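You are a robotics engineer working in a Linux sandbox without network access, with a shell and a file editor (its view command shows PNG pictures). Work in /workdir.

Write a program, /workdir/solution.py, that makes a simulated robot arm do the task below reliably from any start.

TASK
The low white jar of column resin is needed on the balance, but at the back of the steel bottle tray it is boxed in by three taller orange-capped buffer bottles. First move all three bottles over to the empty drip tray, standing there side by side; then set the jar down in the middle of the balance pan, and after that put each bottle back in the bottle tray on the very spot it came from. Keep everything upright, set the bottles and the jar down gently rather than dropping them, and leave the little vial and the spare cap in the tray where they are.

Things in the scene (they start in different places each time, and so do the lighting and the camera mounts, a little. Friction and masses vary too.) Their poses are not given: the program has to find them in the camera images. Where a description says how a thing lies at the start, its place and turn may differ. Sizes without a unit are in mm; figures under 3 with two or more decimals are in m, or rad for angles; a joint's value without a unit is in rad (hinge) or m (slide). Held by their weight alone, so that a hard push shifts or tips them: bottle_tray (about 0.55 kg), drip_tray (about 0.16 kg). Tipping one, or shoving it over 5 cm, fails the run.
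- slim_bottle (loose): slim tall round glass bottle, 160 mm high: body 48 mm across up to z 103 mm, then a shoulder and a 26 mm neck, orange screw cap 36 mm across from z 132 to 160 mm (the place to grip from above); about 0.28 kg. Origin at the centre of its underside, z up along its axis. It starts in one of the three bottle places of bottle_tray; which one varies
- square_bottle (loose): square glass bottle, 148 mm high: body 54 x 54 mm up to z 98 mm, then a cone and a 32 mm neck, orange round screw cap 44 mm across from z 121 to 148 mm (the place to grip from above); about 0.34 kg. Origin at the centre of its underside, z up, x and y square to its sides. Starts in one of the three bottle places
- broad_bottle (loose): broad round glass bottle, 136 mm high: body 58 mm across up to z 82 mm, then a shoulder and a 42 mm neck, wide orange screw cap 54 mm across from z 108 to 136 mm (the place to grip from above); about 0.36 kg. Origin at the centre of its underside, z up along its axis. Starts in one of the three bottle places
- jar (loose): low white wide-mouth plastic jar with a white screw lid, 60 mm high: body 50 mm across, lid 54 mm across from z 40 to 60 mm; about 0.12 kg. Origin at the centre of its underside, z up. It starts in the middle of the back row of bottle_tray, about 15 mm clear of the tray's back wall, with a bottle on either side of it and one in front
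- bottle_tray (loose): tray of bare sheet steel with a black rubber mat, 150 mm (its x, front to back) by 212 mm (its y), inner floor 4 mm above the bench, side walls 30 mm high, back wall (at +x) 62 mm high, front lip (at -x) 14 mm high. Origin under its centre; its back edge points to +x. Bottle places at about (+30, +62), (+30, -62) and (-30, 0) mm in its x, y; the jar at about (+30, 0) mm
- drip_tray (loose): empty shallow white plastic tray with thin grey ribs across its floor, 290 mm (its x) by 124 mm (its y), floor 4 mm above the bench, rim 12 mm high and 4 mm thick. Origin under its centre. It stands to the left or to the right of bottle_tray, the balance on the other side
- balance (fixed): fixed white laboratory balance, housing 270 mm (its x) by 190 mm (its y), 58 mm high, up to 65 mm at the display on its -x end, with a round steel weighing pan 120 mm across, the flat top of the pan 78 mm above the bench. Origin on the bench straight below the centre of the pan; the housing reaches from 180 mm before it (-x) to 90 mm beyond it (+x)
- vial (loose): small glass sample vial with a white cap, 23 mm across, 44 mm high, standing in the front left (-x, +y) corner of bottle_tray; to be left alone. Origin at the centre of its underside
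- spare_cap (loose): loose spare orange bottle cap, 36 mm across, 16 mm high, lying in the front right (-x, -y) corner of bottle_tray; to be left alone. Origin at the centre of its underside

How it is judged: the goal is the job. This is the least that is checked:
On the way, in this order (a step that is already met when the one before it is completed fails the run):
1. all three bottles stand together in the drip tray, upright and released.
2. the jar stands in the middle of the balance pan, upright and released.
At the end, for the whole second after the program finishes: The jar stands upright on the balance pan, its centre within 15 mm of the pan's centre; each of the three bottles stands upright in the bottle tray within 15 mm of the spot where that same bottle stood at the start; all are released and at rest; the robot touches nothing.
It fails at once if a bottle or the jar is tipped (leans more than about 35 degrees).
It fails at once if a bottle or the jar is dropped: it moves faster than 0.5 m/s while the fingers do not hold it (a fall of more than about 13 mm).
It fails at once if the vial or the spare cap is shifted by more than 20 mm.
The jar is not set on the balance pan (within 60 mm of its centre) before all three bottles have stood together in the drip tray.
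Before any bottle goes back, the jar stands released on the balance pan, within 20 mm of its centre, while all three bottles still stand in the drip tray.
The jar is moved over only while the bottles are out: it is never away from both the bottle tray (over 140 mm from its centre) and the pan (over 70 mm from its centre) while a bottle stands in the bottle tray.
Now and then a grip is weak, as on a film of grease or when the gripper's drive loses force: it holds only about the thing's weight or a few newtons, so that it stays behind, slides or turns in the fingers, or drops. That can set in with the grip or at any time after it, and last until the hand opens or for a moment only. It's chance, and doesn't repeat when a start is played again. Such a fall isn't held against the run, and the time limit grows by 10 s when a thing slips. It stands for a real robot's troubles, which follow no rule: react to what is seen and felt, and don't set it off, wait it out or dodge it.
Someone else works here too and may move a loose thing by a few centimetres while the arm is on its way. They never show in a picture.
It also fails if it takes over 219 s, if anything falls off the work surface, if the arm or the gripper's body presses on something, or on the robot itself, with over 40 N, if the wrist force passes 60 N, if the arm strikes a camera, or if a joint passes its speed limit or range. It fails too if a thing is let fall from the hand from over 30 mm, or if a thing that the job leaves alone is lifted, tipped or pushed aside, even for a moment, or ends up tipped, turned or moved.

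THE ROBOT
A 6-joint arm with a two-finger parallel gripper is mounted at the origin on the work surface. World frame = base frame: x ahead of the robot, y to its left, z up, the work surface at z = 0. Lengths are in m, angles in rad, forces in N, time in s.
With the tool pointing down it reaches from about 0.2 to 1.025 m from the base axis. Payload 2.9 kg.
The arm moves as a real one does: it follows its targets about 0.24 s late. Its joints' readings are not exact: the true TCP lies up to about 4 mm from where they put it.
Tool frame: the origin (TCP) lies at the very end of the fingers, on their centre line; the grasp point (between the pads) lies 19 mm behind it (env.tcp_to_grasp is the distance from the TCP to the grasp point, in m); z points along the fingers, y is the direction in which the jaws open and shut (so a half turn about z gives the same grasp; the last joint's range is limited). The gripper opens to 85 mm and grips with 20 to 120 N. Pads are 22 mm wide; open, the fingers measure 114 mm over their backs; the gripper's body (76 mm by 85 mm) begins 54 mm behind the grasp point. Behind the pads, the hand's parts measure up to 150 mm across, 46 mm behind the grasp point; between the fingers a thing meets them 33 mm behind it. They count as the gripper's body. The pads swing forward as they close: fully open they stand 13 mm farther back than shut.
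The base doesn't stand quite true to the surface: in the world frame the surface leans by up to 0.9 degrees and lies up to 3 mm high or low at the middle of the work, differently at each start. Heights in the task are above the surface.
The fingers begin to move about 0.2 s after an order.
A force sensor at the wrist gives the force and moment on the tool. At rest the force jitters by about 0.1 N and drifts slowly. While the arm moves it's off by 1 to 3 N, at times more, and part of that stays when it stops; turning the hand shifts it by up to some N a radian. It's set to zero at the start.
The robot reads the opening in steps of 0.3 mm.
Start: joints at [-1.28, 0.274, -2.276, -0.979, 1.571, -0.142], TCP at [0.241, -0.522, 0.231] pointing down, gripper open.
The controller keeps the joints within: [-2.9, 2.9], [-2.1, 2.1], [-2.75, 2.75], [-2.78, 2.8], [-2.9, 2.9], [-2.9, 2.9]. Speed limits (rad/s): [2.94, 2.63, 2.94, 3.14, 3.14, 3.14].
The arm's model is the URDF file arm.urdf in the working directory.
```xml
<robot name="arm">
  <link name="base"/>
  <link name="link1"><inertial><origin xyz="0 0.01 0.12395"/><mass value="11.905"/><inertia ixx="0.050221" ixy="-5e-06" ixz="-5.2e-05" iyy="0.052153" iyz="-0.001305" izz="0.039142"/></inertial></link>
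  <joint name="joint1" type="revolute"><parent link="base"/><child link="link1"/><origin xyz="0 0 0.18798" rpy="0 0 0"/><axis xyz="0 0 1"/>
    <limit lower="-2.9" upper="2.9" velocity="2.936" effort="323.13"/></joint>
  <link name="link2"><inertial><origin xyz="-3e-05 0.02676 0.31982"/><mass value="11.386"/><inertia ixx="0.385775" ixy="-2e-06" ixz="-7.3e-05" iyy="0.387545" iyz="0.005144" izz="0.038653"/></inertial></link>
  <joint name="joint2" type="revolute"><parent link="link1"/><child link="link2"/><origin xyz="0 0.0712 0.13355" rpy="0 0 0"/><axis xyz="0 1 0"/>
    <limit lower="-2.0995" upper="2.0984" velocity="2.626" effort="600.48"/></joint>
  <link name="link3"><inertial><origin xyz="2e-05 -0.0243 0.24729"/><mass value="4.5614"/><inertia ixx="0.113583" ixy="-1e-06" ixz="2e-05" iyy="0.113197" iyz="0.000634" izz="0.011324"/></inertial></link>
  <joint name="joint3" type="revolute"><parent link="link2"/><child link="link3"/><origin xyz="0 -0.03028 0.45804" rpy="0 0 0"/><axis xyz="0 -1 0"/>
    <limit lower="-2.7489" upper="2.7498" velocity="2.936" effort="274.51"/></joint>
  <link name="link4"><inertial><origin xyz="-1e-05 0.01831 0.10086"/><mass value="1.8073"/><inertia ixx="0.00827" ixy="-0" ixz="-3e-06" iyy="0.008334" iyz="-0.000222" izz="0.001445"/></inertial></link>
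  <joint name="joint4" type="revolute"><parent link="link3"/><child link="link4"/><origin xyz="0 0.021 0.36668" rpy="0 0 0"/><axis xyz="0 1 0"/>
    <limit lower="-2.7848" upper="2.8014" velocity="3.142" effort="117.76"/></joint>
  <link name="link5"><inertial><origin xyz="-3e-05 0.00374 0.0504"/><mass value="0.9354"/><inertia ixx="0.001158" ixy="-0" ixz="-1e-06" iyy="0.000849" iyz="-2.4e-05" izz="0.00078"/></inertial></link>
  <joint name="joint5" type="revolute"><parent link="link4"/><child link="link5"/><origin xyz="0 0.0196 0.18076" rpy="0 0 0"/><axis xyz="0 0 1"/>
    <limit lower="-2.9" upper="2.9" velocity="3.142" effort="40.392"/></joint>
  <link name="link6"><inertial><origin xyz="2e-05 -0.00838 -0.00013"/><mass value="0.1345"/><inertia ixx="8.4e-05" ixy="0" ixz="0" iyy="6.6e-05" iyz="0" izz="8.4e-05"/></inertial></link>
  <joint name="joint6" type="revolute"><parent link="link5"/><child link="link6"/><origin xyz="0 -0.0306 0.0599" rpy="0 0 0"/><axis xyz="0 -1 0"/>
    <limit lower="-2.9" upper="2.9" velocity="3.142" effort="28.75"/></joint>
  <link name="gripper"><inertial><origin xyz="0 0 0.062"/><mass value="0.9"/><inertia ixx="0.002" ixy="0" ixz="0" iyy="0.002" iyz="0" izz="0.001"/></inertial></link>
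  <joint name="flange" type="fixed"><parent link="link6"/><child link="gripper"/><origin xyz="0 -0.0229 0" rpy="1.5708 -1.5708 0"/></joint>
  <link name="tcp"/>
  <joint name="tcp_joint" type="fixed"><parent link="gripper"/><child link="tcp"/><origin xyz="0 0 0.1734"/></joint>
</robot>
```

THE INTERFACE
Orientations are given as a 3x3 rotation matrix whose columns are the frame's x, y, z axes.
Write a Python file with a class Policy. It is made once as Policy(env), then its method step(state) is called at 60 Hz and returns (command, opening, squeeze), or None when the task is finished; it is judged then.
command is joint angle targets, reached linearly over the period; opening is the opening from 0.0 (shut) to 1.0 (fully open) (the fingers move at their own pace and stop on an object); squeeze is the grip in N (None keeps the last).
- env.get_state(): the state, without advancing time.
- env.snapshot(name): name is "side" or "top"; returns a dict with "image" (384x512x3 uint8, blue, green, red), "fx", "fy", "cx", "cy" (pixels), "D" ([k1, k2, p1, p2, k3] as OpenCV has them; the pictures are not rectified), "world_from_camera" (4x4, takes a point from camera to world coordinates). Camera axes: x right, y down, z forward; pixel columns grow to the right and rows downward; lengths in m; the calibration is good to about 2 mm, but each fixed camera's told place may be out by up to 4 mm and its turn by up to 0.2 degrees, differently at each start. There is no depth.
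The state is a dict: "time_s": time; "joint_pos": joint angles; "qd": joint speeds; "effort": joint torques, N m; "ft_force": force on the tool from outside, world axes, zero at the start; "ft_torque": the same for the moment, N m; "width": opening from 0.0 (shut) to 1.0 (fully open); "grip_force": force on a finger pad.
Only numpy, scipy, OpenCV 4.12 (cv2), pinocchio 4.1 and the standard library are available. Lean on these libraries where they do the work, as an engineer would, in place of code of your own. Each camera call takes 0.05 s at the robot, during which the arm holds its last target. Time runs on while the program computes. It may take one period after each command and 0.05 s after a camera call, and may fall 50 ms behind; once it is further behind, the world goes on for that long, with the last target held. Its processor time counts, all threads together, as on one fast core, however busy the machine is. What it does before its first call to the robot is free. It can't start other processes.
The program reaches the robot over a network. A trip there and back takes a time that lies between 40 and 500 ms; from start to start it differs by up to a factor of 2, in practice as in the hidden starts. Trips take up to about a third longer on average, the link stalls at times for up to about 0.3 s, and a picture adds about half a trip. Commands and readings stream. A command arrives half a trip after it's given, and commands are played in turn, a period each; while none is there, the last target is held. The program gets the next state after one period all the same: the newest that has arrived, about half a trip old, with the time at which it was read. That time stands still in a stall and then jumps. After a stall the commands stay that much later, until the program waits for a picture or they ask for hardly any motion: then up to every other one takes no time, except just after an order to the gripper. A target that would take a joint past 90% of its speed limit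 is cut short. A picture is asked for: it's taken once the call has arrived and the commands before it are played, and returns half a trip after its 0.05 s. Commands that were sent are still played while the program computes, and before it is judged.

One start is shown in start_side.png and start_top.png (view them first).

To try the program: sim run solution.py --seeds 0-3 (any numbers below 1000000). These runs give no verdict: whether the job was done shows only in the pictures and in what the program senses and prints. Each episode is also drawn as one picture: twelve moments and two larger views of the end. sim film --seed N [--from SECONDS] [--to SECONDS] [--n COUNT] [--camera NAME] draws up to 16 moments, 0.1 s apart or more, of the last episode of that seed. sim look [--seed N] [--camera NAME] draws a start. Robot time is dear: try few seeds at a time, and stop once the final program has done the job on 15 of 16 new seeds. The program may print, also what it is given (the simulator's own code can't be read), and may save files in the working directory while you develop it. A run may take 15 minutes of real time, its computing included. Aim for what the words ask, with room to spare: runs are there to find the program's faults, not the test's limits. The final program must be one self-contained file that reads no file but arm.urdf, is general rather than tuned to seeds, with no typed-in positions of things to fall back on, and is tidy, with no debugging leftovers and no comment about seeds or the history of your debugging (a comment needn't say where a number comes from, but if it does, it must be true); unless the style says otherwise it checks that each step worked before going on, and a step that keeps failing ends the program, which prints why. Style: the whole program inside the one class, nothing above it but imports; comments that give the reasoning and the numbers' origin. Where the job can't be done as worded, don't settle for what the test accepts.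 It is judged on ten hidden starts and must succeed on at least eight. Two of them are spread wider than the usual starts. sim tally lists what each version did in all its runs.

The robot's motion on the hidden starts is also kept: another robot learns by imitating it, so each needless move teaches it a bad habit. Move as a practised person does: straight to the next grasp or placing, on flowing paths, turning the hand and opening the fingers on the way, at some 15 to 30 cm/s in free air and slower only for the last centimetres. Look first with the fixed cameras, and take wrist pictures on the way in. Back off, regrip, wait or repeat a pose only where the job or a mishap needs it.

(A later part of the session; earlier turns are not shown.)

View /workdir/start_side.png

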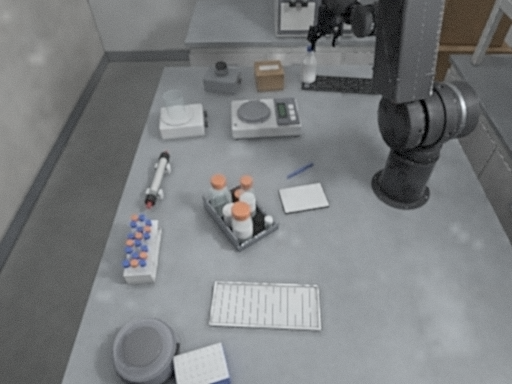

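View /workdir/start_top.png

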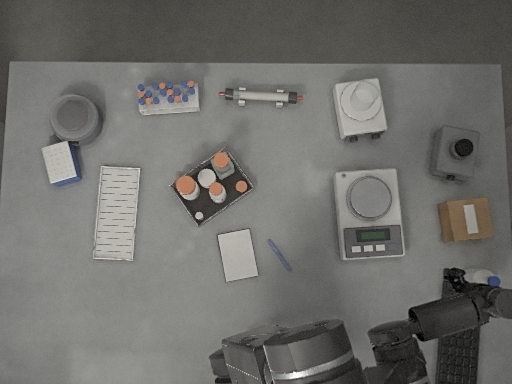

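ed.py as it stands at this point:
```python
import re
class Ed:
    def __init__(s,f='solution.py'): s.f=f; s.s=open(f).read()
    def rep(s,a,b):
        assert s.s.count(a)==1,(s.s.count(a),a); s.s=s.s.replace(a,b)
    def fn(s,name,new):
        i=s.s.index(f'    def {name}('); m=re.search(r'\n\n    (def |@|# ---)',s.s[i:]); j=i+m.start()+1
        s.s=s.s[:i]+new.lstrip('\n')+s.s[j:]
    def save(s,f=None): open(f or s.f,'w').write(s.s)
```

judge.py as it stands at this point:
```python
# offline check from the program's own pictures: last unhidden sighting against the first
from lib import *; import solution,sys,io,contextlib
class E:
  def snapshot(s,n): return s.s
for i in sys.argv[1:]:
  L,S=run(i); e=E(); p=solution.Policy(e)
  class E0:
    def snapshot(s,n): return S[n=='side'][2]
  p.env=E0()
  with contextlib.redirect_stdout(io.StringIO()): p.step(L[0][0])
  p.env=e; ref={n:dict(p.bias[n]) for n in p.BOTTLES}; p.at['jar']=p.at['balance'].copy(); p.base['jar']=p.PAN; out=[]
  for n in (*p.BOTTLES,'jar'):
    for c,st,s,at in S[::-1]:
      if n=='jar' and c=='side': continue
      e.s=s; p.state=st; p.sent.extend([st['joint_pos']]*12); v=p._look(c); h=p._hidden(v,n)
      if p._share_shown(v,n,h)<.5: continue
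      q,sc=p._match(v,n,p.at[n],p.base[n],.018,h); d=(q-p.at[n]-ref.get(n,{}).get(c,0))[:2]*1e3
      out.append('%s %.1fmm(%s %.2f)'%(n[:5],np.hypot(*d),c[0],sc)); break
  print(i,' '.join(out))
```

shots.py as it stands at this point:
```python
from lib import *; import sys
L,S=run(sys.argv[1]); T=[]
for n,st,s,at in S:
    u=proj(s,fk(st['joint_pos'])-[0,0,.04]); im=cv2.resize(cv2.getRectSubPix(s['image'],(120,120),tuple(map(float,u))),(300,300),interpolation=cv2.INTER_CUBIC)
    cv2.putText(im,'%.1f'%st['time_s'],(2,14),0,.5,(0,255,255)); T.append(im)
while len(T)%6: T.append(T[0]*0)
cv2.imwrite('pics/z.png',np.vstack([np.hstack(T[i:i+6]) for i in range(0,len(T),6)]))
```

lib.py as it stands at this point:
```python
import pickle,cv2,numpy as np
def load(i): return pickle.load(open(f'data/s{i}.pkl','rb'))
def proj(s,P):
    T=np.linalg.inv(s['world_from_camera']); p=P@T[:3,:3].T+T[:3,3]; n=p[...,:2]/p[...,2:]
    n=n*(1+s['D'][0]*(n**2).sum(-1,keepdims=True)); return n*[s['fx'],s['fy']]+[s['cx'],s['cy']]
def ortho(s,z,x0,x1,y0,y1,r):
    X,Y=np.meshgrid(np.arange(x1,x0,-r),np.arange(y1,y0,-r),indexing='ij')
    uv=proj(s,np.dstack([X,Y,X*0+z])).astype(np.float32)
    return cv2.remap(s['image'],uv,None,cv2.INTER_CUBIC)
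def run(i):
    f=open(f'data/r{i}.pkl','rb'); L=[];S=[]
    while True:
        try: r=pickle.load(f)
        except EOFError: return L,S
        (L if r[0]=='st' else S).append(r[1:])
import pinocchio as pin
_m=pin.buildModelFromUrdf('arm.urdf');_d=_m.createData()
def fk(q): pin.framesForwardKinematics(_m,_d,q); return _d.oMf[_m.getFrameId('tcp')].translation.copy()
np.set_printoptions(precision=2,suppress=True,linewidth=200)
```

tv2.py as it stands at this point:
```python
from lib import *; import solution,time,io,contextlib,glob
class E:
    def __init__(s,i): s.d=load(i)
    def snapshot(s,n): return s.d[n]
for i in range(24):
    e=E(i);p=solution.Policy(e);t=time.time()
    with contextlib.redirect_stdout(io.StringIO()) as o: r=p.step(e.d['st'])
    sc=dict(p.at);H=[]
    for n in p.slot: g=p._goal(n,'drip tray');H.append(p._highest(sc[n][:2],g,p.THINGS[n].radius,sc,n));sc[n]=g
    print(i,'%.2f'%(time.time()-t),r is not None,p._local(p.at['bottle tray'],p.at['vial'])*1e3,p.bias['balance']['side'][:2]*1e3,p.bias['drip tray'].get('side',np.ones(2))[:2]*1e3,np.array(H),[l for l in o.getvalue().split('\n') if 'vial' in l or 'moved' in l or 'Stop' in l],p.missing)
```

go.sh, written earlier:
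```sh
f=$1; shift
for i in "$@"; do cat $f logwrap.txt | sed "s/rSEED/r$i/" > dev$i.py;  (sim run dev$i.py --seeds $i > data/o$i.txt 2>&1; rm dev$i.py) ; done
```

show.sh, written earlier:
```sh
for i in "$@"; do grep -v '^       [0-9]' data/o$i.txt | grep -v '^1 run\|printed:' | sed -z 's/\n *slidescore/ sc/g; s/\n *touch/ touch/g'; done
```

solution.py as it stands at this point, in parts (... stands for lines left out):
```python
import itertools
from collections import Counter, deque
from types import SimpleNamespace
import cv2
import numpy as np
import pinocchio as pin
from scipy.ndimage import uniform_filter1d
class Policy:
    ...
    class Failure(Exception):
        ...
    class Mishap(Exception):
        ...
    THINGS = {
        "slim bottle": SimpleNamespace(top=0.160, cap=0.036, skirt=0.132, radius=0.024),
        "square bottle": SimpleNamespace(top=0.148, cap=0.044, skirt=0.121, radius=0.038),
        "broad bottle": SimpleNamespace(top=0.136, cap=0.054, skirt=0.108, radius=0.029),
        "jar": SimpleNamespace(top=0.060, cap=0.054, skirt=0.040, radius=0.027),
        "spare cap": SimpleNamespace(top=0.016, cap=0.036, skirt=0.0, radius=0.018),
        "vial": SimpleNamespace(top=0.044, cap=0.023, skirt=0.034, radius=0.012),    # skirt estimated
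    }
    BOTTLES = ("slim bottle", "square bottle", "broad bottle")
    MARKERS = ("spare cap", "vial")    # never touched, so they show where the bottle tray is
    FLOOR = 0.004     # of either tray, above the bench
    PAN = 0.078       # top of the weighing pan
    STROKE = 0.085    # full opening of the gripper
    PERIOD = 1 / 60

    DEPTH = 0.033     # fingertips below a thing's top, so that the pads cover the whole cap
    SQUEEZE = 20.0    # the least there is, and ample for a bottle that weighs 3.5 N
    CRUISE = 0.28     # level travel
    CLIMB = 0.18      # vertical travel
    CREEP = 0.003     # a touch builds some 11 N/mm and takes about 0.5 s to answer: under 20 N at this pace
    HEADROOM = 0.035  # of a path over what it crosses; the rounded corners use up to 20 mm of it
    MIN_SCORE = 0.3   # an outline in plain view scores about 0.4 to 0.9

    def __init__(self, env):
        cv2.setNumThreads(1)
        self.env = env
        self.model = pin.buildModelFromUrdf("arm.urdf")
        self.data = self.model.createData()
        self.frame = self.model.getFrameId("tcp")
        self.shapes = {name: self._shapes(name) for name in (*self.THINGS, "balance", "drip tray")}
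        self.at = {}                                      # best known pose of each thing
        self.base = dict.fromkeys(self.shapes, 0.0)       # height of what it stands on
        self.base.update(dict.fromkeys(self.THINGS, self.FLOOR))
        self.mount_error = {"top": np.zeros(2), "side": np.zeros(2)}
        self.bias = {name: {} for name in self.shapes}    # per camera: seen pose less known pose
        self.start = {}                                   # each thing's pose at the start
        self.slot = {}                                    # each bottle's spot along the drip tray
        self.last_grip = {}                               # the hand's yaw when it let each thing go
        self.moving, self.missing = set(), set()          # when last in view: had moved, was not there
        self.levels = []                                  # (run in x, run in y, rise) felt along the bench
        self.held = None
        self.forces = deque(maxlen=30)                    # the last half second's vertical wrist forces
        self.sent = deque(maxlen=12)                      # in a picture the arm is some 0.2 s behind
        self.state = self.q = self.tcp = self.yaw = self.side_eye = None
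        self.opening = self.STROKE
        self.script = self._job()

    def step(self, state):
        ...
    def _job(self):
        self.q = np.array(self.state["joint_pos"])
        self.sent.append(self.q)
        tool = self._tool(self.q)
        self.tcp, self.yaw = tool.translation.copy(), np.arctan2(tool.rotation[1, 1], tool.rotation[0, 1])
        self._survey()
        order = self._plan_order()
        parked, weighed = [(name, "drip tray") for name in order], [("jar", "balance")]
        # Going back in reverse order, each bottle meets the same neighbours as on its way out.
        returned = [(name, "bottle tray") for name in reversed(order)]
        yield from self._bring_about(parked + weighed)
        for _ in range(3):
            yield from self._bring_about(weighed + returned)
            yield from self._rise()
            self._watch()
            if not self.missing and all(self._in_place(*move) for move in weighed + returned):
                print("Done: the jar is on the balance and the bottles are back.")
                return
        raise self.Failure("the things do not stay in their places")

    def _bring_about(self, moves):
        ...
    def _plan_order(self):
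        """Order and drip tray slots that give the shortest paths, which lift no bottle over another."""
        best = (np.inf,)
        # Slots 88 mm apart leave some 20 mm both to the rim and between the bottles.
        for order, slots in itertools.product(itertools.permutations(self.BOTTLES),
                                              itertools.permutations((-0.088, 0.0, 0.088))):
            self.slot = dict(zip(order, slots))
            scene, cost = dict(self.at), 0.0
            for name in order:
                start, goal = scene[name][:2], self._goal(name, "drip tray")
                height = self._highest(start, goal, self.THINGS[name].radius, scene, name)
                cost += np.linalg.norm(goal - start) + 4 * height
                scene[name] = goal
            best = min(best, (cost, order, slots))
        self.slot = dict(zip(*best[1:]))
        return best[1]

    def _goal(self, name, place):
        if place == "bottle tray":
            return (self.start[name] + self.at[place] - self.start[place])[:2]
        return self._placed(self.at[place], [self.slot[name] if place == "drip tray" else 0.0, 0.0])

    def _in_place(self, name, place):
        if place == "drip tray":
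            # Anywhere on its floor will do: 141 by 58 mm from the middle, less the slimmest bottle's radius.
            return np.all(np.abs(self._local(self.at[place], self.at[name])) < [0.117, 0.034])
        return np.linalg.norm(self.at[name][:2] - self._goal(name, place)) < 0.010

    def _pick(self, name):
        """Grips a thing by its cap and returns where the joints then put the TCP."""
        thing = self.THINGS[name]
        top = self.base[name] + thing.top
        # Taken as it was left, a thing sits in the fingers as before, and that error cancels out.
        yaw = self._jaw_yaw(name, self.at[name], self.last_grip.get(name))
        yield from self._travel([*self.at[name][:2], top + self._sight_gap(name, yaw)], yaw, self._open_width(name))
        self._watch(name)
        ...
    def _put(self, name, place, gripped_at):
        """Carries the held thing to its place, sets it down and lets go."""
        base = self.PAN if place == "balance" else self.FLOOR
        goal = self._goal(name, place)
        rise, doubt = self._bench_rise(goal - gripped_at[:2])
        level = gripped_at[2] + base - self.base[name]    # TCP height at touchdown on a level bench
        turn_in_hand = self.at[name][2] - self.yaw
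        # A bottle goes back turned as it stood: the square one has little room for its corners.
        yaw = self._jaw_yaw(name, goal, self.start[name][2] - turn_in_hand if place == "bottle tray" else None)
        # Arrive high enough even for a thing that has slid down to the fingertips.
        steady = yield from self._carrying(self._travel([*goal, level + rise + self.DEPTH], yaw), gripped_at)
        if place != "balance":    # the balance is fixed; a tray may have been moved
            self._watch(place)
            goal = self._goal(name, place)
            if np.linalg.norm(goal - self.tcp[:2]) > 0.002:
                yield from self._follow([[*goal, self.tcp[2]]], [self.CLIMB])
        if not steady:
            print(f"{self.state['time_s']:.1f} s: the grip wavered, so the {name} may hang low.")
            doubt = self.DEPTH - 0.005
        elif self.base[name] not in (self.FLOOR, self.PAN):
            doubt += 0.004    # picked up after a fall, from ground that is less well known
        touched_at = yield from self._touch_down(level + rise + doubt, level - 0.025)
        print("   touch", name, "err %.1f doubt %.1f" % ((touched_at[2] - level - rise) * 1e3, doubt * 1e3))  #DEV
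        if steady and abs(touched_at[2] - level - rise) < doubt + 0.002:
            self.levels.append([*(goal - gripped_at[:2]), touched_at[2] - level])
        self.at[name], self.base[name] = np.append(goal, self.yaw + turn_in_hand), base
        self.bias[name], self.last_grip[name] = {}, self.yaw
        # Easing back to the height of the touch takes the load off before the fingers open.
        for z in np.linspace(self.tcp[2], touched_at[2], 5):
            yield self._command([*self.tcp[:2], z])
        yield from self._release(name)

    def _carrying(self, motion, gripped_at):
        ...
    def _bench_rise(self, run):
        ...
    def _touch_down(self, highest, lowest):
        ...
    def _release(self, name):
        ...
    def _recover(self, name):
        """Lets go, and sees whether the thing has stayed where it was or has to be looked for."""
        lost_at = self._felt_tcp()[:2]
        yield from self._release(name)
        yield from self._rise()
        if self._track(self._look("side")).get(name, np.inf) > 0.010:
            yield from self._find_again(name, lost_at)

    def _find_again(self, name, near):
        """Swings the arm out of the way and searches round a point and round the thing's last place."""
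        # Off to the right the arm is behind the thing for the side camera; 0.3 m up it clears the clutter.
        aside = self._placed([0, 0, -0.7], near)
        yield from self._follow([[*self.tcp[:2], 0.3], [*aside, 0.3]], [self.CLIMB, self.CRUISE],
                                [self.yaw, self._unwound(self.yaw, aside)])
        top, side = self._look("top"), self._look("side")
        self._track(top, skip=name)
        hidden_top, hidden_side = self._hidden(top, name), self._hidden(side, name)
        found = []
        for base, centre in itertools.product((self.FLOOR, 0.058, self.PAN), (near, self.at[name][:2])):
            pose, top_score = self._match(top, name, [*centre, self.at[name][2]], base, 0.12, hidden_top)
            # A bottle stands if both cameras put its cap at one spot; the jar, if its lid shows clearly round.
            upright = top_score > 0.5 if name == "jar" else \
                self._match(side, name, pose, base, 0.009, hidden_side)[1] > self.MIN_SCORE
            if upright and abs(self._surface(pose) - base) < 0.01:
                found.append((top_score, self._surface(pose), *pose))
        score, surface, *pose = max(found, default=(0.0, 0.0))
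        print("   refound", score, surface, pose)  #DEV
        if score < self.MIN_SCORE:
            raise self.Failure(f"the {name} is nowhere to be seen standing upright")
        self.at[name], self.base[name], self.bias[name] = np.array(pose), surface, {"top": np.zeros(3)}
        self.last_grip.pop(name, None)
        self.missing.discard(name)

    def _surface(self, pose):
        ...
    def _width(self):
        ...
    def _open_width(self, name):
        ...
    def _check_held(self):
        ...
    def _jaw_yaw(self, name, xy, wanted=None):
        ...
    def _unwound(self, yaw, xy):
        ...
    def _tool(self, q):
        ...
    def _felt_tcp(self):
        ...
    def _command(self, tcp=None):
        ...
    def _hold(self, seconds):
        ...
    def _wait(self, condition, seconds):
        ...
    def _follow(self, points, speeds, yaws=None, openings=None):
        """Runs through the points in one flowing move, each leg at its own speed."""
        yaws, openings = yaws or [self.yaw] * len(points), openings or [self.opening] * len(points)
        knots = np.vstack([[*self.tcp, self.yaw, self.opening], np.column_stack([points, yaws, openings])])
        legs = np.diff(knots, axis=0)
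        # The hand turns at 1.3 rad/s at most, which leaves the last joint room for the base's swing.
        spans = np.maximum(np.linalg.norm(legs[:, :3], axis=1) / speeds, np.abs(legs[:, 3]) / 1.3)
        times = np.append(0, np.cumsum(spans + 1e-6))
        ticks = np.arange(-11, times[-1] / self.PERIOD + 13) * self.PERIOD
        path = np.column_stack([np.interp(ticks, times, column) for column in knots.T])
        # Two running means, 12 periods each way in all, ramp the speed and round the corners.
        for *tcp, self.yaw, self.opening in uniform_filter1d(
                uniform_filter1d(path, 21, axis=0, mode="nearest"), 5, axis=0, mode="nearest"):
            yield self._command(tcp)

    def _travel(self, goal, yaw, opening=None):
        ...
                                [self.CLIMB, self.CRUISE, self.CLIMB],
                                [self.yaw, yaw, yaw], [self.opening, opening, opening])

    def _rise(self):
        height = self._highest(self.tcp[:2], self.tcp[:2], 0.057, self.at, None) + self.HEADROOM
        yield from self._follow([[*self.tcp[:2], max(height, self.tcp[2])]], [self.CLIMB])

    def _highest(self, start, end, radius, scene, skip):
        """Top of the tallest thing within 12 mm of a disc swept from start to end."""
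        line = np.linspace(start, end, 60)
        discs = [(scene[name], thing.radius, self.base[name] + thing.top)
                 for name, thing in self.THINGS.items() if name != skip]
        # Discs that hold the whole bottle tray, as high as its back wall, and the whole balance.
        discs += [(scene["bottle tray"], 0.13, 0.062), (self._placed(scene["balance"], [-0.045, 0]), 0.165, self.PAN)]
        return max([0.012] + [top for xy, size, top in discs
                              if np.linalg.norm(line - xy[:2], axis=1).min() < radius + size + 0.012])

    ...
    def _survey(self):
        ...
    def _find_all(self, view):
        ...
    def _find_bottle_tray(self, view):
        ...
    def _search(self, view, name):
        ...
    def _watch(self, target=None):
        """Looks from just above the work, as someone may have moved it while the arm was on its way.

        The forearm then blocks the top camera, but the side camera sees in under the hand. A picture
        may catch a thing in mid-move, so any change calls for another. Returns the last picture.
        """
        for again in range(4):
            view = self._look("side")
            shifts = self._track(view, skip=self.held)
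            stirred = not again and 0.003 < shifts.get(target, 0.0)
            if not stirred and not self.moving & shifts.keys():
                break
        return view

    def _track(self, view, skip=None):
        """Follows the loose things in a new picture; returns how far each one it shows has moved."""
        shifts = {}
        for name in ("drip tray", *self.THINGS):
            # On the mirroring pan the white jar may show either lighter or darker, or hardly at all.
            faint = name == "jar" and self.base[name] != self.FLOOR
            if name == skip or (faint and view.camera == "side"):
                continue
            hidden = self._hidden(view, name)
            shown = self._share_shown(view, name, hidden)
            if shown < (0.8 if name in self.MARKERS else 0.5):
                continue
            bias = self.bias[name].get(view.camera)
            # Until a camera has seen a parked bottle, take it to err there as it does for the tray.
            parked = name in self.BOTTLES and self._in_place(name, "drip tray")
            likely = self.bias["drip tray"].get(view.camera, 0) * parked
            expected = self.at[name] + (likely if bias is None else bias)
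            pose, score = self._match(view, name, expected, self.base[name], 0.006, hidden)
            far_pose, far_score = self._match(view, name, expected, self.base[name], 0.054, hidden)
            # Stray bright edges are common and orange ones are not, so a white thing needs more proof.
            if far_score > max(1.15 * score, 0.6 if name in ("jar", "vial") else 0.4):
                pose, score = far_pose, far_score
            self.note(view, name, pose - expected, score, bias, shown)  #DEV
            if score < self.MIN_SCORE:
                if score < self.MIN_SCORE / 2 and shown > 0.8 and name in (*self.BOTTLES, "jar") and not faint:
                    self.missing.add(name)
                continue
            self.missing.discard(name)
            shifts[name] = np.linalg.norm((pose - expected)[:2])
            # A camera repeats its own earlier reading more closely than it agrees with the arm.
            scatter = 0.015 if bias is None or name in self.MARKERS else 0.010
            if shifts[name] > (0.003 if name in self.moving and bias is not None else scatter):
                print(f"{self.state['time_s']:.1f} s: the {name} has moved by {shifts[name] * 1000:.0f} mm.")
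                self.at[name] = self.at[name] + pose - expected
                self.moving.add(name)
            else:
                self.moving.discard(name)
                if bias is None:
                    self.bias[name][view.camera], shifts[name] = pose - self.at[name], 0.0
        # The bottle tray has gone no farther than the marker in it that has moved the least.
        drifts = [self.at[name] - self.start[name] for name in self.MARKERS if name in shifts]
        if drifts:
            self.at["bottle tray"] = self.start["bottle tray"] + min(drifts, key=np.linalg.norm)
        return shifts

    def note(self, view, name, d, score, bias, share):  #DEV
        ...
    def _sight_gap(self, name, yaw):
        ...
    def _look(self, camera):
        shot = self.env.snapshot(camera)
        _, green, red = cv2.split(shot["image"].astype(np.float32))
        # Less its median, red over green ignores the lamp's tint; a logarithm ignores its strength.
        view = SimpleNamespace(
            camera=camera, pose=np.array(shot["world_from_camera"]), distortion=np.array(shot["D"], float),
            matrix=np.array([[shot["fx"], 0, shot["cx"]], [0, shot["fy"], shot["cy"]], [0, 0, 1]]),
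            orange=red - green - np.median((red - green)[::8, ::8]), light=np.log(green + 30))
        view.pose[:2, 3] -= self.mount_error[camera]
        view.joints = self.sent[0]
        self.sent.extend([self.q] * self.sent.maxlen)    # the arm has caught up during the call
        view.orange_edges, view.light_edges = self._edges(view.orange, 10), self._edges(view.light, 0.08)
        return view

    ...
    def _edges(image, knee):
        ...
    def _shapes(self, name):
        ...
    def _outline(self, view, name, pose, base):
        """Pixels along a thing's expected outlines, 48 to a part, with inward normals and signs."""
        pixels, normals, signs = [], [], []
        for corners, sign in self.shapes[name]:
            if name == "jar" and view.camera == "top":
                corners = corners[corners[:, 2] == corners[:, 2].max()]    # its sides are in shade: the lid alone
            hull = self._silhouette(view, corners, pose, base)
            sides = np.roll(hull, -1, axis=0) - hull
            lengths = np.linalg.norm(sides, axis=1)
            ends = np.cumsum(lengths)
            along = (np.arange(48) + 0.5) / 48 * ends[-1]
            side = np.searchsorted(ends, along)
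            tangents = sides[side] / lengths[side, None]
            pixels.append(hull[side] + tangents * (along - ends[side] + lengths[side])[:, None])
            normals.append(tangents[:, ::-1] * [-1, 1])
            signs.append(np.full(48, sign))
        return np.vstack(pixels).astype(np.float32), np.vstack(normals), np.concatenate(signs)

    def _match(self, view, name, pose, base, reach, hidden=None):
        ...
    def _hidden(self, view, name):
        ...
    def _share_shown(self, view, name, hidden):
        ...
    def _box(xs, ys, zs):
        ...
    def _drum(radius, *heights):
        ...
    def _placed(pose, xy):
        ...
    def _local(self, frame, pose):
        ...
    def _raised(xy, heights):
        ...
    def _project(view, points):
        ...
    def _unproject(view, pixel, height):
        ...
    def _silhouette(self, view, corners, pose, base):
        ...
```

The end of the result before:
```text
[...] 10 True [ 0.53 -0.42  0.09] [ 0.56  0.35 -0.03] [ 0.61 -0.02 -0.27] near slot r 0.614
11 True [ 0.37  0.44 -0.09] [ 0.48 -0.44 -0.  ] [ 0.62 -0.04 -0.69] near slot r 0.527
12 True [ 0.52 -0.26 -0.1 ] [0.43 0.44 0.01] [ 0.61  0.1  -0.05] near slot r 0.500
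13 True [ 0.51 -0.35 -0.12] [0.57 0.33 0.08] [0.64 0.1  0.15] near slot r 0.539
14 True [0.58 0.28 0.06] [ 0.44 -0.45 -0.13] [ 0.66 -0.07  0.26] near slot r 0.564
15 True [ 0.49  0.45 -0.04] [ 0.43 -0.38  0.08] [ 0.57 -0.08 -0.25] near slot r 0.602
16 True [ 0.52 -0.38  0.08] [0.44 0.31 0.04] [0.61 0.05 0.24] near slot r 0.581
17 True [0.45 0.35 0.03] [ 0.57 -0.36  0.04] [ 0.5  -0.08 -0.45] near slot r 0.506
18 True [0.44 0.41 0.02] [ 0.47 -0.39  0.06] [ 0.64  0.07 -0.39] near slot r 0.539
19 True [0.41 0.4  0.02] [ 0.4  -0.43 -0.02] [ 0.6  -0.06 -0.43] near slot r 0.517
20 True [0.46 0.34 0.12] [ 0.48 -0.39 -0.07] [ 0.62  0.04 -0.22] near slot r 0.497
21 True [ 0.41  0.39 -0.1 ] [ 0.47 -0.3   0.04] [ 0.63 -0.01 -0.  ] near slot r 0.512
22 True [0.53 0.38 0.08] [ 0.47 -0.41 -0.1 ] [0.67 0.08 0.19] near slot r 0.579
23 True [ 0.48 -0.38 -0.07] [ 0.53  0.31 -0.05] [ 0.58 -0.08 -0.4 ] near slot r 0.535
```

```bash
cd /workdir; python3 - <<'E'
from ed import Ed
e=Ed()
e.rep('''    MIN_SCORE = 0.3 ''','''    NEAREST = 0.445   # to the base axis: by the arm's model the elbow nears its stop at 0.438
    MIN_SCORE = 0.3 ''')
e.fn('_goal','''
    def _goal(self, name, place):
        """Where in the world a thing is to stand, wherever its place now is."""
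        if place == "balance":
            return self.at[place][:2]
        if place == "bottle tray":
            return (self.start[name] + self.at[place] - self.start[place])[:2]
        # Slots 88 mm apart leave at least 15 mm to the rim and 20 mm between the bottles.
        slots = self._placed(self.at[place], [[-0.088, 0], [0, 0], [0.088, 0]])
        ranges = np.linalg.norm(slots, axis=1)
        # If the nearest is too near for the arm, the row gives way outwards, its far end the least.
        push = max(self.NEAREST - ranges.min(), 0) * (1 - 4.5 * (ranges - ranges.min()))
        return (slots * (1 + push / ranges)[:, None])[self.slot[name]]
''')
e.rep('''        # Slots 88 mm apart leave some 20 mm both to the rim and between the bottles.
        for order, slots in itertools.product(itertools.permutations(self.BOTTLES),
                                              itertools.permutations((-0.088, 0.0, 0.088))):''','''        for order, slots in itertools.product(itertools.permutations(self.BOTTLES), itertools.permutations(range(3))):''')
e.rep("# each bottle's spot along the drip tray","# each bottle's slot in the drip tray, 0 to 2")
e.fn('_travel','''
    def _travel(self, goal, yaw, opening=None, height=0.0):
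        """Up, across and down, no higher than needed, turning and opening the hand on the way."""
        route = self._route(self.tcp[:2], np.array(goal[:2]))
        clear = self._highest(route, self.HALF_SPAN, self.at, self.held)
        if self.held:
            thing = self.THINGS[self.held]
            clear = max(clear, self._highest(route, thing.radius, self.at, self.held) + thing.top - self.DEPTH)
        height = max(height, clear + self.HEADROOM)
        share = np.append(np.linspace(0, 1, len(route)), 1)
        heights = np.interp(share[:-1], [0, 1], [max(height, self.tcp[2]), max(height, goal[2])])
        yield from self._follow(np.vstack([self._raised(route, heights), goal]),
                                [self.CLIMB] + [self.CRUISE] * (len(route) - 1) + [self.CLIMB],
                                np.interp(share, [0, 1], [self.yaw, yaw]),
                                np.interp(share, [0, 1], [self.opening, opening or self.opening]))

    def _route(self, start, end):
        """Points from start to end, in a line that bows outwards if it would pass too near the base."""
        share = np.linspace(0, 1, 60)[:, None]
        line = start + (end - start) * share
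        ranges = np.linalg.norm(line, axis=1, keepdims=True)
        lack = np.maximum(min(self.NEAREST, ranges[0, 0], ranges[-1, 0]) - ranges, 0)
        bow = share * (1 - share)
        return line * (1 + bow * np.max(lack[1:-1] / bow[1:-1]) / ranges)
''')
e.rep('''        yaws, openings = yaws or [self.yaw] * len(points), openings or [self.opening] * len(points)
''','''        yaws = [self.yaw] * len(points) if yaws is None else yaws
        openings = [self.opening] * len(points) if openings is None else openings
''')
e.rep("self._highest(self.tcp[:2], self.tcp[:2], 0.057, self.at, None)","self._highest(self.tcp[None, :2], self.HALF_SPAN, self.at, None)")
e.rep('''    def _highest(self, start, end, radius, scene, skip):
        """Top of the tallest thing within 12 mm of a disc swept from start to end."""
        line = np.linspace(start, end, 60)
''','''    def _highest(self, route, radius, scene, skip):
        """Top of the tallest thing within 12 mm of a disc swept along a route; at least the drip tray's rim."""
''')
e.rep("np.linalg.norm(line - xy[:2]","np.linalg.norm(route - xy[:2]")
e.rep("self._highest(start, goal, self.THINGS","self._highest(self._route(start, goal), self.THINGS")
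e.rep('''    PERIOD = 1 / 60
''','''    HALF_SPAN = 0.057  # from the tool's axis to the back of an open finger
    PERIOD = 1 / 60
''')
e.rep('''                corners = corners[corners[:, 2] == corners[:, 2].max()]    # its sides are in shade: the lid alone
''','''                # Only its lid is crisp from above, and a glaring pan may outshine it.
                corners, sign = corners[corners[:, 2] == corners[:, 2].max()], int(base != self.PAN)
''')
e.rep('''            # On the mirroring pan the white jar may show either lighter or darker, or hardly at all.
''','''            # Off the black mat the white jar shows too faintly for the side camera, and at times for both.
''')
e.save()
E
python3 judge.py 2 5 6 11 12 14 15 16 21
time bash go.sh solution.py 1 19 4 17;  bash show.sh 1 19 4 17; python3 judge.py 1 19 4 17
```

```text
2 slim  4.6mm(s 0.71) squar 7.1mm(s 0.72) broad 5.5mm(s 0.70) jar 5.0mm(t 0.65)
5 slim  2.3mm(t 0.74) squar 0.7mm(t 0.76) broad 0.0mm(s 0.74) jar 4.2mm(t 0.85)
6 slim  3.2mm(t 0.64) squar 0.7mm(s 0.63) broad 3.5mm(t 0.69) jar 6.7mm(t 0.75)
11 slim  6.1mm(t 0.76) squar 1.0mm(s 0.61) broad 1.7mm(s 0.61) jar 3.7mm(t 0.79)
12 slim  0.5mm(s 0.56) squar 4.0mm(s 0.50) broad 3.3mm(s 0.54) jar 4.4mm(t 0.61)
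14 slim  3.0mm(s 0.48) squar 1.7mm(t 0.69) broad 0.7mm(s 0.65) jar 0.4mm(t 0.78)
15 slim  3.8mm(s 0.60) squar 2.3mm(s 0.58) broad 3.9mm(t 0.72) jar 4.0mm(t 0.53)
16 slim  20.7mm(s 0.14) squar 1.3mm(s 0.58) broad 12.1mm(s 0.00) jar 9.9mm(t 0.77)
21 slim  7.4mm(s 0.62) squar 1.0mm(t 0.66) broad 1.9mm(s 0.68) jar 3.6mm(t 0.83)
seed 1: ran (80.09 s, 0.82 s of it while the program computed)
  peaks (forces smoothed over 0.04 s; joint_speed as a share of its limit): {'wrist_N': 20.23, 'joint_speed': 0.35}
       ptp 0.01 touch broad bottle err 3.2 doubt 7.2
       ptp 0.03 touch slim bottle err -0.6 doubt 2.2
       ptp 0.02 touch square bottle err -0.1 doubt 1.9
       ptp 0.02 touch jar err 1.5 doubt 2.8
       ptp 0.01 touch square bottle err 0.5 doubt 1.6
       ptp 0.02 touch slim bottle err -0.0 doubt 1.4
       ptp 0.03 touch broad bottle err 0.1 doubt 1.6
    Done: the jar is on the balance and the bottles are back.
seed 1 drawn, picture: /workdir/pics/film_43_1.png
seed 19: ran (90.71 s, 0.81 s of it while the program computed)
  peaks (forces smoothed over 0.04 s; joint_speed as a share of its limit): {'wrist_N': 21.52, 'joint_speed': 0.29}
       ptp 0.03 touch broad bottle err 2.1 doubt 7.1
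       ptp 0.04 touch square bottle err 0.6 doubt 2.1
       ptp 0.04 touch slim bottle err -1.3 doubt 2.5
       ptp 0.01 touch jar err -1.1 doubt 4.6
       ptp 0.04 touch slim bottle err 0.5 doubt 1.7
       ptp 0.03 touch square bottle err 0.3 doubt 1.4
       ptp 0.03 touch broad bottle err 0.1 doubt 1.4
    Done: the jar is on the balance and the bottles are back.
seed 19 drawn, picture: /workdir/pics/film_44_19.png
seed 4: ran (75.73 s, 0.68 s of it while the program computed)
  peaks (forces smoothed over 0.04 s; joint_speed as a share of its limit): {'wrist_N': 20.53, 'joint_speed': 0.21}
       ptp 0.05 touch broad bottle err 1.6 doubt 4.4
       ptp 0.01 touch slim bottle err -0.2 doubt 2.6
       ptp 0.03 touch square bottle err 0.6 doubt 2.2
       ptp 0.01 touch jar err 1.4 doubt 3.7
       ptp 0.03 touch square bottle err 0.1 doubt 1.7
       ptp 0.05 touch slim bottle err 0.0 doubt 1.5
       ptp 0.03 touch broad bottle err 0.1 doubt 1.3
    Done: the jar is on the balance and the bottles are back.
seed 4 drawn, picture: /workdir/pics/film_45_4.png
seed 17: ran (85.13 s, 0.89 s of it while the program computed)
  peaks (forces smoothed over 0.04 s; joint_speed as a share of its limit): {'wrist_N': 24.5, 'joint_speed': 0.33}
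       ptp 0.02 touch slim bottle err 4.7 doubt 6.9
       ptp 0.02 touch square bottle err 0.7 doubt 2.4
       ptp 0.06 touch broad bottle err 0.7 doubt 1.9
       ptp 0.01 touch jar err 0.6 doubt 1.4
       ptp 0.05 touch broad bottle err 0.2 doubt 1.7
       ptp 0.01 touch square bottle err 0.1 doubt 1.5
       ptp 0.01 touch slim bottle err 0.2 doubt 1.7
    Done: the jar is on the balance and the bottles are back.
seed 17 drawn, picture: /workdir/pics/film_46_17.png
1 slim  1.3mm(t 0.76) squar 2.1mm(s 0.74) broad 2.0mm(s 0.73) jar 1.0mm(t 0.82)
19 slim  4.4mm(s 0.63) squar 3.2mm(s 0.60) broad 3.7mm(s 0.62) jar 4.2mm(t 0.71)
4 slim  2.3mm(s 0.61) squar 2.5mm(s 0.61) broad 2.5mm(s 0.55) jar 3.3mm(t 0.82)
17 slim  3.0mm(s 0.71) squar 3.6mm(s 0.72) broad 2.7mm(s 0.57) jar 1.8mm(t 0.79)

real	5m27.001s
user	0m0.128s
sys	0m0.047s
```

```bash
cd /workdir; python3 - <<'E'
from ed import Ed
e=Ed()
e.rep("level + rise + self.DEPTH], yaw)","level + rise + doubt + self.DEPTH], yaw)")
e.rep("doubt = self.DEPTH - 0.005","doubt += self.DEPTH - 0.005")
e.rep('''            # Anywhere on its floor will do: 141 by 58 mm from the middle, less the slimmest bottle's radius.
            return np.all(np.abs(self._local(self.at[place], self.at[name])) < [0.117, 0.034])
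''','''            # Anywhere on its floor will do (141 by 58 mm from the middle, less the slimmest bottle's
            # radius), as long as the other slots are left free.
            others = np.array([self._goal(other, place) for other in self.BOTTLES if other != name])
            return (np.all(np.abs(self._local(self.at[place], self.at[name])) < [0.117, 0.034])
                    and np.linalg.norm(others - self.at[name][:2], axis=1).min() > 0.068)
''')
e.rep("self.slot = {}                                    #","self.slot = dict(zip(self.BOTTLES, range(3)))     #")
e.rep('''        yield from self._follow([[*self.tcp[:2], 0.3], [*aside, 0.3]], [self.CLIMB, self.CRUISE],
                                [self.yaw, self._unwound(self.yaw, aside)])
''','''        yield from self._travel([*aside, 0.3], self._unwound(self.yaw, aside), height=0.3)
''')
e.save()
E
cat > inj.txt <<'E'

_P0=Policy
class Policy(_P0):
    n=-1; k=0; was=None
    def step(s,st):
        r=super().step(st)
        if s.held and not s.was: s.n+=1; s.k=0
        s.was=s.held; s.k+=1
        if r and s.held and s.n in PLAN and PLAN[s.n][0]<=s.k<PLAN[s.n][1]:
            r=(r[0],(s.THINGS[s.held].cap+0.001)/0.085,r[2])
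        return r
E
(cat solution.py inj.txt; echo "PLAN={0:(3,45),2:(3,23),4:(3,45),5:(62,80)}") > t1.py
(cat solution.py inj.txt; echo "PLAN={0:(3,21),1:(40,60),2:(75,95)}") > t2.py
bash go.sh t1.py 3; bash go.sh t2.py 9; bash show.sh 3 9; python3 judge.py 3; python3 shots.py 9
```

```text
seed 3: ran (117.49 s, 0.97 s of it while the program computed)
  peaks (forces smoothed over 0.04 s; joint_speed as a share of its limit): {'wrist_N': 22.38, 'joint_speed': 0.22}; upsets: ['drip_tray was moved 25 mm at 13.6 s']
    6.7 s: the slim bottle slipped out of the fingers.
       ptp 0.02
    14.2 s: the drip tray has moved by 26 mm. touch slim bottle err -3.4 doubt 7.3
       ptp 20.58
    28.9 s: the grip wavered, so the square bottle may hang low. touch square bottle err 9.4 doubt 30.5
       ptp 0.03 touch broad bottle err 1.1 doubt 2.6
    56.1 s: the jar slipped out of the fingers.
    58.5 s: the slim bottle has moved by 12 mm.
    61.0 s: the slim bottle has moved by 12 mm.
    63.4 s: the jar slipped out of the fingers.
    64.7 s: the jar has moved by 14 mm.
       refound 0.9265297530270041 0.004 [np.float64(0.5912831793020485), np.float64(0.03621995497212339), np.float64(0.4635832742452169)]
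       ptp 0.02 touch jar err -1.7 doubt 4.0
       ptp 0.06 touch broad bottle err 0.2 doubt 1.7
       ptp 0.06 touch square bottle err 0.0 doubt 1.5
       ptp 0.03 touch slim bottle err 0.3 doubt 1.6
    Done: the jar is on the balance and the bottles are back.
seed 3 drawn, picture: /workdir/pics/film_47_3.png
seed 9: ran (27.28 s, 0.72 s of it while the program computed)
  peaks (forces smoothed over 0.04 s; joint_speed as a share of its limit): {'wrist_N': 15.28, 'joint_speed': 0.23}; upsets: ['drip_tray was moved 22 mm at 10.3 s']
       ptp 0.05 touch slim bottle err 2.1 doubt 6.4
    15.9 s: the drip tray has moved by 23 mm.
    20.2 s: the square bottle slipped out of the fingers.
       refound 0.0 0.0 []
    Stopped: the square bottle is nowhere to be seen standing upright.
seed 9 drawn, picture: /workdir/pics/film_48_9.png
3 slim  2.8mm(s 0.69) squar 4.3mm(s 0.71) broad 1.8mm(s 0.71) jar 6.4mm(t 0.58)
```

View /workdir/pics/z.png

```bash
cd /workdir; grep "drip\|slim" data/o9.txt; grep " slim" data/o3.txt | sed -n 8,30p; python3 -c "
from lib import *
for i,t in ((9,10.3),(3,13.6),(2,7.8),(16,2.7)):
  L,S=run(i); print(i,[round(s[1]['time_s'],1) for s in S[:9]])
  for dt in (-.3,0,.3):
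    l=min(L,key=lambda l:abs(l[0]['time_s']-t-dt)); d=(fk(l[0]['joint_pos'])-[*S[1][3]['drip tray'][:2],0])*1e3; print('  ',l[0]['time_s'],l[3][18:],d,np.linalg.norm(d))
"
```

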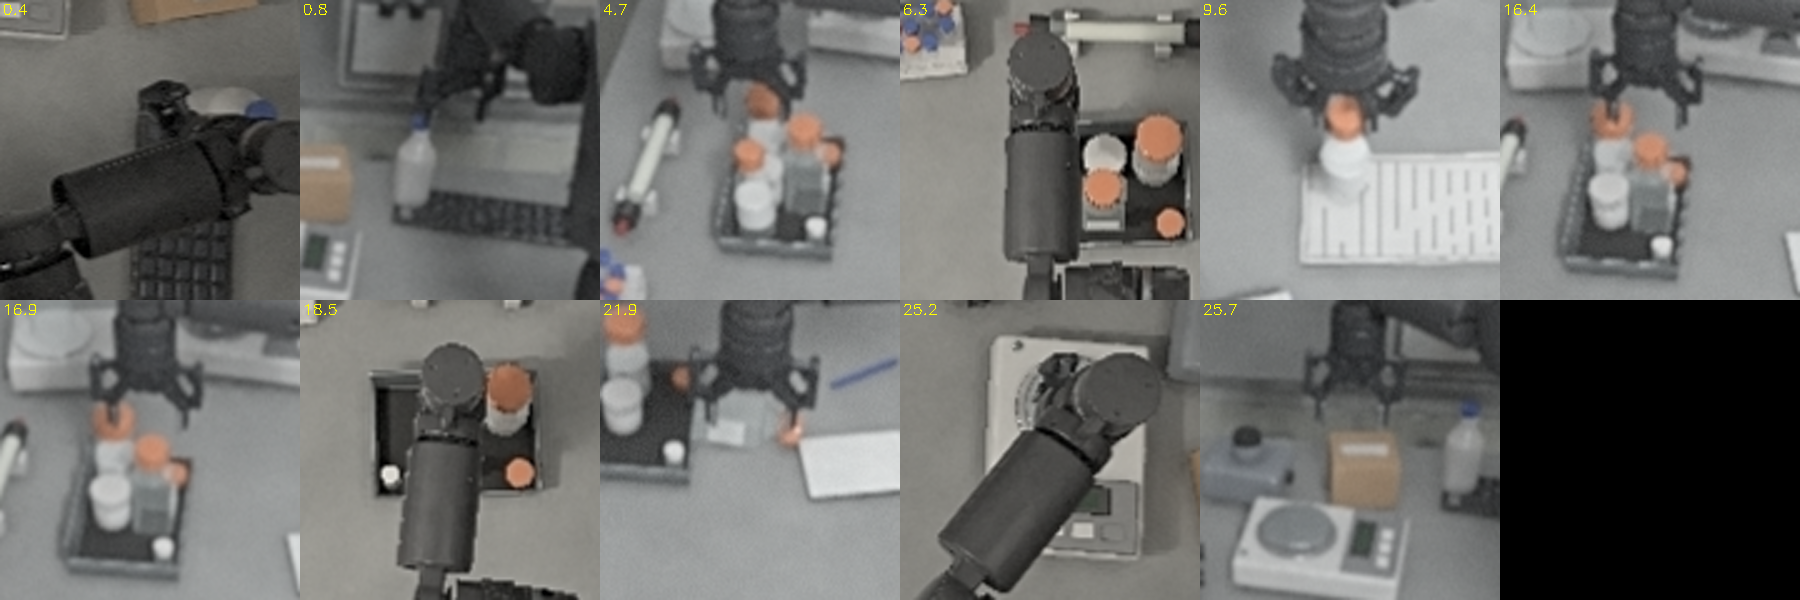

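```text
  peaks (forces smoothed over 0.04 s; joint_speed as a share of its limit): {'wrist_N': 15.28, 'joint_speed': 0.23}; upsets: ['drip_tray was moved 22 mm at 10.3 s']
       0.0 side drip tray [-0.7 -6.3 13. ] 0.69 True 1.00
       0.0 side slim bottle [-0.3  1.   0. ] 0.68 True 1.00
       4.2 side drip tray [ 0.  -0.3  1.9] 0.69 False 1.00
       4.2 side slim bottle [-0.3  0.   0. ] 0.70 False 1.00
       5.8 top drip tray [0. 0. 0.] 0.74 False 1.00
       9.1 side drip tray [0.  0.3 3.7] 0.61 False 0.92
       touch slim bottle err 2.1 doubt 6.4
       15.9 side drip tray [-19.7 -11.   -0. ] 0.72 False 0.95
    15.9 s: the drip tray has moved by 23 mm.
       15.9 side slim bottle [8. 1. 0.] 0.71 True 1.00
       15.9 side drip tray [ 0.   0.3 -3.7] 0.71 False 0.94
       15.9 side slim bottle [0. 0. 0.] 0.71 False 1.00
       18.1 top drip tray [ 0.   0.  -5.6] 0.68 False 0.91
       18.1 top slim bottle [9.3 0.3 0. ] 0.72 True 1.00
       21.5 side drip tray [ 0.   0.3 -3.7] 0.69 False 0.94
       21.5 side slim bottle [0.  0.3 0. ] 0.71 False 1.00
       24.8 top drip tray [ 0.9  0.3 -3.7] 0.72 False 0.91
       24.8 top slim bottle [0. 0. 0.] 0.71 False 1.00
       28.9 side slim bottle [-3.7  7.7  0. ] 0.59 True 1.00
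       42.5 top slim bottle [ 0.3 -0.3  0. ] 0.70 False 1.00
       46.3 side slim bottle [0. 0. 0.] 0.62 False 1.00
       46.3 side slim bottle [-0.3 -0.9  0. ] 0.62 False 1.00
       54.4 top slim bottle [ 0.3 -0.3  0. ] 0.70 False 1.00
       57.5 side slim bottle [0. 0. 0.] 0.62 False 1.00
       58.5 side slim bottle [ 1.3 -5.1  0. ] 0.58 False 0.68
       58.5 side slim bottle [  4.4 -11.5   0. ] 0.48 False 0.51
    58.5 s: the slim bottle has moved by 12 mm.
       58.5 side slim bottle [ 0.  -1.3  0. ] 0.49 False 0.68
       61.0 top slim bottle [-4.  11.2  0. ] 0.70 False 1.00
    61.0 s: the slim bottle has moved by 12 mm.
       64.7 side slim bottle [-0.4  0.3  0. ] 0.63 False 1.00
       68.1 top slim bottle [0.  0.3 0. ] 0.67 False 1.00
       72.3 top slim bottle [0. 0. 0.] 0.70 False 1.00
       83.9 side slim bottle [-0.4  0.3  0. ] 0.61 False 1.00
       83.9 side slim bottle [-0.6  0.4  0. ] 0.61 False 1.00
       89.8 side slim bottle [-0.7 -1.3  0. ] 0.59 False 0.88
       96.0 side slim bottle [-0.6  0.4  0. ] 0.59 False 1.00
       96.0 side slim bottle [-0.6  0.7  0. ] 0.59 False 1.00
       106.8 side slim bottle [-0.3  1.   0. ] 0.59 False 1.00
       touch slim bottle err 0.3 doubt 1.6
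       115.5 side slim bottle [-1.7  5.   0. ] 0.69 True 0.94
9 [0.4, 0.8, 4.7, 6.3, 9.6, 16.4, 16.9, 18.5, 21.9]
   10.0 _put/_touch_down [ 87.98   8.6  172.19] 193.55790994797113
   10.3083 _put/_touch_down [ 88.19   8.87 165.82] 188.02106514612356
   10.6 _put/_touch_down [ 87.09   8.12 146.1 ] 170.2859849439828
3 [0.2, 0.6, 3.9, 5.3, 8.3, 9.6, 11.1, 14.7, 15.2]
   13.3 _put/_carrying [-34.64 255.66 223.49] 341.337000680027
   13.6 _put/_carrying [-51.48 173.75 224.58] 288.5772426621513
   13.9 _put/_carrying [-68.9   92.07 224.55] 252.28302469299638
2 [0.3, 0.6, 4.0, 5.5, 8.1, 8.4, 8.9, 15.4, 15.8]
   7.4917 _put/_carrying [ 95.71  13.82 198.39] 220.70377349552697
   7.725 _put/_follow [ 93.81  -7.68 168.64] 193.12837119754596
   7.725 _put/_follow [ 93.81  -7.68 168.64] 193.12837119754596
16 [0.3, 0.8, 4.7, 6.3, 9.9, 10.5, 17.6, 19.2, 22.9]
   2.4083 _pick/_travel/_follow [-207.55  -51.37  224.25] 309.8497726709606
   2.7083 _pick/_travel/_follow [-155.93   14.18  220.33] 270.29749498204296
   2.9833 _pick/_travel/_follow [-108.16   73.98  219.92] 256.001588617798
```

```bash
cd /workdir; python3 - <<'E'
from ed import Ed
e=Ed()
i=e.s.index("        # Arrive high enough even"); j=e.s.index("        if not steady:")
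e.s=e.s[:i]+'''        # A tray may be moved meanwhile, so look at it as late as may be: from just above its rim or side.
        gap = 0.032 if place == "bottle tray" else 0.012
        carry = self._travel([*goal, level + rise + doubt + gap], yaw)
        steady = yield from self._carrying(carry, gripped_at, level + rise + doubt + self.DEPTH)
        if place != "balance":
            self._watch(place)
            goal = self._goal(name, place)
        if np.linalg.norm(goal - self.tcp[:2]) > 0.002:
            yield from self._follow([[*goal, self.tcp[2]]], [self.CLIMB])
'''+e.s[j:]
e.fn('_carrying','''
    def _carrying(self, motion, gripped_at, safe_height):
        """Plays a motion while minding the grip; returns whether that stayed steady.

        If not, the thing may have slid down to the fingertips, so the descent ends at the safe height.
        """
        grips, steady, height = [], True, self.tcp[2]
        for command in motion:
            yield command
            self._check_held()
            if np.linalg.norm(self._felt_tcp() - gripped_at) > 0.006:
                grips.append(self.state["grip_force"])
                steady = np.ptp(grips) < 0.12    # with the thing in the air, a sound grip keeps within 0.1 N
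            if not steady and self.tcp[2] < min(safe_height, height - 1e-4):
                break
            height = self.tcp[2]
        print("   ptp %.2f" % np.ptp(grips))  #DEV
        return steady
''')
e.rep('''            scene, cost = dict(self.at), 0.0
''','''            # The middle slot is best filled first: it has the most room if the tray is not quite where seen.
            scene, cost = dict(self.at), 0.0 if slots[0] == 1 else 0.2
''')
e.rep('''            shifts = self._track(view, skip=self.held)
            stirred = not again and 0.003 < shifts.get(target, 0.0)
''','''            shifts = self._track(view, target, skip=self.held)
            stirred = not again and shifts.get(target, 0.0) > (0.006 if target in self.THINGS else 0.003)
''')
e.rep('''            view = self._look("side")
            shifts = self._track(view, target''','''            shifts = self._track(self._look("side"), target''')
e.rep('''                break
        return view
''','''                break
''')
e.rep(" Returns the last picture.","")
e.rep("def _track(self, view, skip=None)","def _track(self, view, target=None, skip=None)")
e.rep("            if shown < (0.8 if name in self.MARKERS else 0.5):","            if shown < (0.5 if name == target else 0.75):    # a half-hidden outline is a last resort")
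e.rep('self._track(self._look("side")).get','self._track(self._look("side"), name).get')
e.rep("            self._watch()\n","            self._watch(order[0])\n")
e.rep("Order and drip tray slots that give the shortest paths, which lift no bottle over another.","Chooses the order and the drip tray slots for short paths that spare lifting one bottle over another.")
e.save()
E
cat > tv2.py <<'E'
from lib import *; import solution,io,contextlib
class E:
    def __init__(s,i): s.d=load(i)
    def snapshot(s,n): return s.d[n]
for i in range(24):
    e=E(i);p=solution.Policy(e)
    with contextlib.redirect_stdout(io.StringIO()) as o: r=p.step(e.d['st'])
    sc=dict(p.at);H=[]
    for n in p.slot: g=p._goal(n,'drip tray');H.append(p._highest(p._route(sc[n][:2],g),p.THINGS[n].radius,sc,n));sc[n]=g
    print(i,r is not None,list(p.slot.values()),np.array(H),'moved' in o.getvalue(),p.missing)
E
python3 tv2.py; bash go.sh solution.py 9 2;  bash show.sh 9 2; python3 judge.py 9 2; grep True data/o9.txt
```

```text
0 True [1, 2, 0] [0.06 0.06 0.06] False set()
1 True [1, 0, 2] [0.06 0.06 0.06] False set()
2 True [1, 0, 2] [0.06 0.06 0.06] False set()
3 True [1, 0, 2] [0.06 0.06 0.06] False set()
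4 True [1, 2, 0] [0.06 0.06 0.06] False set()
5 True [1, 2, 0] [0.06 0.06 0.06] False set()
6 True [1, 2, 0] [0.06 0.06 0.06] False set()
7 True [1, 0, 2] [0.06 0.06 0.06] False set()
8 True [1, 0, 2] [0.06 0.06 0.06] False set()
9 True [1, 0, 2] [0.06 0.06 0.06] False set()
10 True [1, 2, 0] [0.06 0.06 0.06] False set()
11 True [1, 0, 2] [0.06 0.06 0.06] False set()
12 True [1, 0, 2] [0.06 0.06 0.06] False set()
13 True [1, 2, 0] [0.06 0.06 0.06] False set()
14 True [1, 0, 2] [0.06 0.06 0.06] False set()
15 True [1, 0, 2] [0.06 0.06 0.06] False set()
16 True [1, 2, 0] [0.06 0.06 0.06] False set()
17 True [1, 2, 0] [0.06 0.06 0.06] False set()
18 True [1, 0, 2] [0.06 0.06 0.06] False set()
19 True [1, 2, 0] [0.06 0.06 0.06] False set()
20 True [1, 2, 0] [0.06 0.06 0.06] False set()
21 True [1, 0, 2] [0.06 0.06 0.06] False set()
22 True [0, 2, 1] [0.06 0.06 0.06] False set()
23 True [1, 0, 2] [0.06 0.06 0.06] False set()
seed 9: ran (88.43 s, 0.81 s of it while the program computed)
  peaks (forces smoothed over 0.04 s; joint_speed as a share of its limit): {'wrist_N': 21.0, 'joint_speed': 0.29}; upsets: ['drip_tray was moved 22 mm at 9.6 s']
       ptp 0.05
    9.4 s: the drip tray has moved by 23 mm. touch slim bottle err 0.8 doubt 6.8
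       ptp 0.05 touch square bottle err 0.5 doubt 2.1
       ptp 0.05 touch broad bottle err -1.9 doubt 3.1
       ptp 0.03 touch jar err 1.3 doubt 3.3
       ptp 0.04 touch broad bottle err 0.3 doubt 1.6
       ptp 0.04 touch square bottle err 0.5 doubt 1.6
       ptp 0.05 touch slim bottle err 0.2 doubt 1.5
    Done: the jar is on the balance and the bottles are back.
seed 9 drawn, picture: /workdir/pics/film_49_9.png
seed 2: ran (84.01 s, 0.75 s of it while the program computed)
  peaks (forces smoothed over 0.04 s; joint_speed as a share of its limit): {'wrist_N': 20.66, 'joint_speed': 0.51}; upsets: ['drip_tray was moved 19 mm at 7.7 s']
       ptp 0.05
    7.8 s: the drip tray has moved by 14 mm.
    7.8 s: the drip tray has moved by 3 mm. touch broad bottle err -1.8 doubt 3.6
       ptp 0.13
    19.3 s: the grip wavered, so the slim bottle may hang low. touch slim bottle err -0.6 doubt 30.4
       ptp 0.03 touch square bottle err -0.8 doubt 3.1
       ptp 0.01 touch jar err 0.5 doubt 4.2
       ptp 0.03 touch square bottle err 0.3 doubt 1.8
       ptp 0.05 touch slim bottle err 0.2 doubt 1.8
       ptp 0.01 touch broad bottle err 0.2 doubt 1.4
    Done: the jar is on the balance and the bottles are back.
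seed 2 drawn, picture: /workdir/pics/film_50_2.png
9 slim  2.0mm(s 0.71) squar 7.8mm(t 0.76) broad 1.2mm(t 0.76) jar 6.4mm(t 0.67)
2 slim  2.7mm(s 0.70) squar 4.7mm(s 0.72) broad 5.4mm(s 0.71) jar 4.8mm(t 0.64)
       0.0 side drip tray [-0.7 -6.3 13. ] 0.69 True 1.00
       0.0 side slim bottle [-0.3  1.   0. ] 0.68 True 1.00
       0.0 side square bottle [-1.7  1.3  0. ] 0.68 True 0.88
       0.0 side broad bottle [0.7 0.  0. ] 0.68 True 1.00
       0.0 side vial [-0.3  1.   0. ] 0.92 True 1.00
       17.6 side slim bottle [3.  0.3 0. ] 0.70 True 1.00
       19.2 top slim bottle [4.3 1.  0. ] 0.73 True 1.00
       23.2 side jar [-2.7  3.4  0. ] 0.84 True 1.00
       23.2 side spare cap [-0.3 -1.7  0. ] 0.68 True 1.00
       29.4 side square bottle [8.3 4.3 0. ] 0.72 True 1.00
       31.2 top square bottle [8.4 6.  0. ] 0.72 True 1.00
       42.4 side broad bottle [2.  0.3 0. ] 0.72 True 1.00
       44.2 top broad bottle [3.3 0.4 0. ] 0.75 True 1.00
       55.9 top jar [-2.  6.  0.] 0.70 True 1.00
       66.2 side broad bottle [ 0.7 -0.4  0. ] 0.71 True 1.00
       67.9 top broad bottle [ 0.7 -1.   0. ] 0.75 True 1.00
       77.4 side square bottle [2.3 7.3 0. ] 0.70 True 0.88
       79.0 top square bottle [4.6 6.3 0. ] 0.76 True 1.00
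       86.4 side slim bottle [1.7 0.7 0. ] 0.71 True 1.00
```

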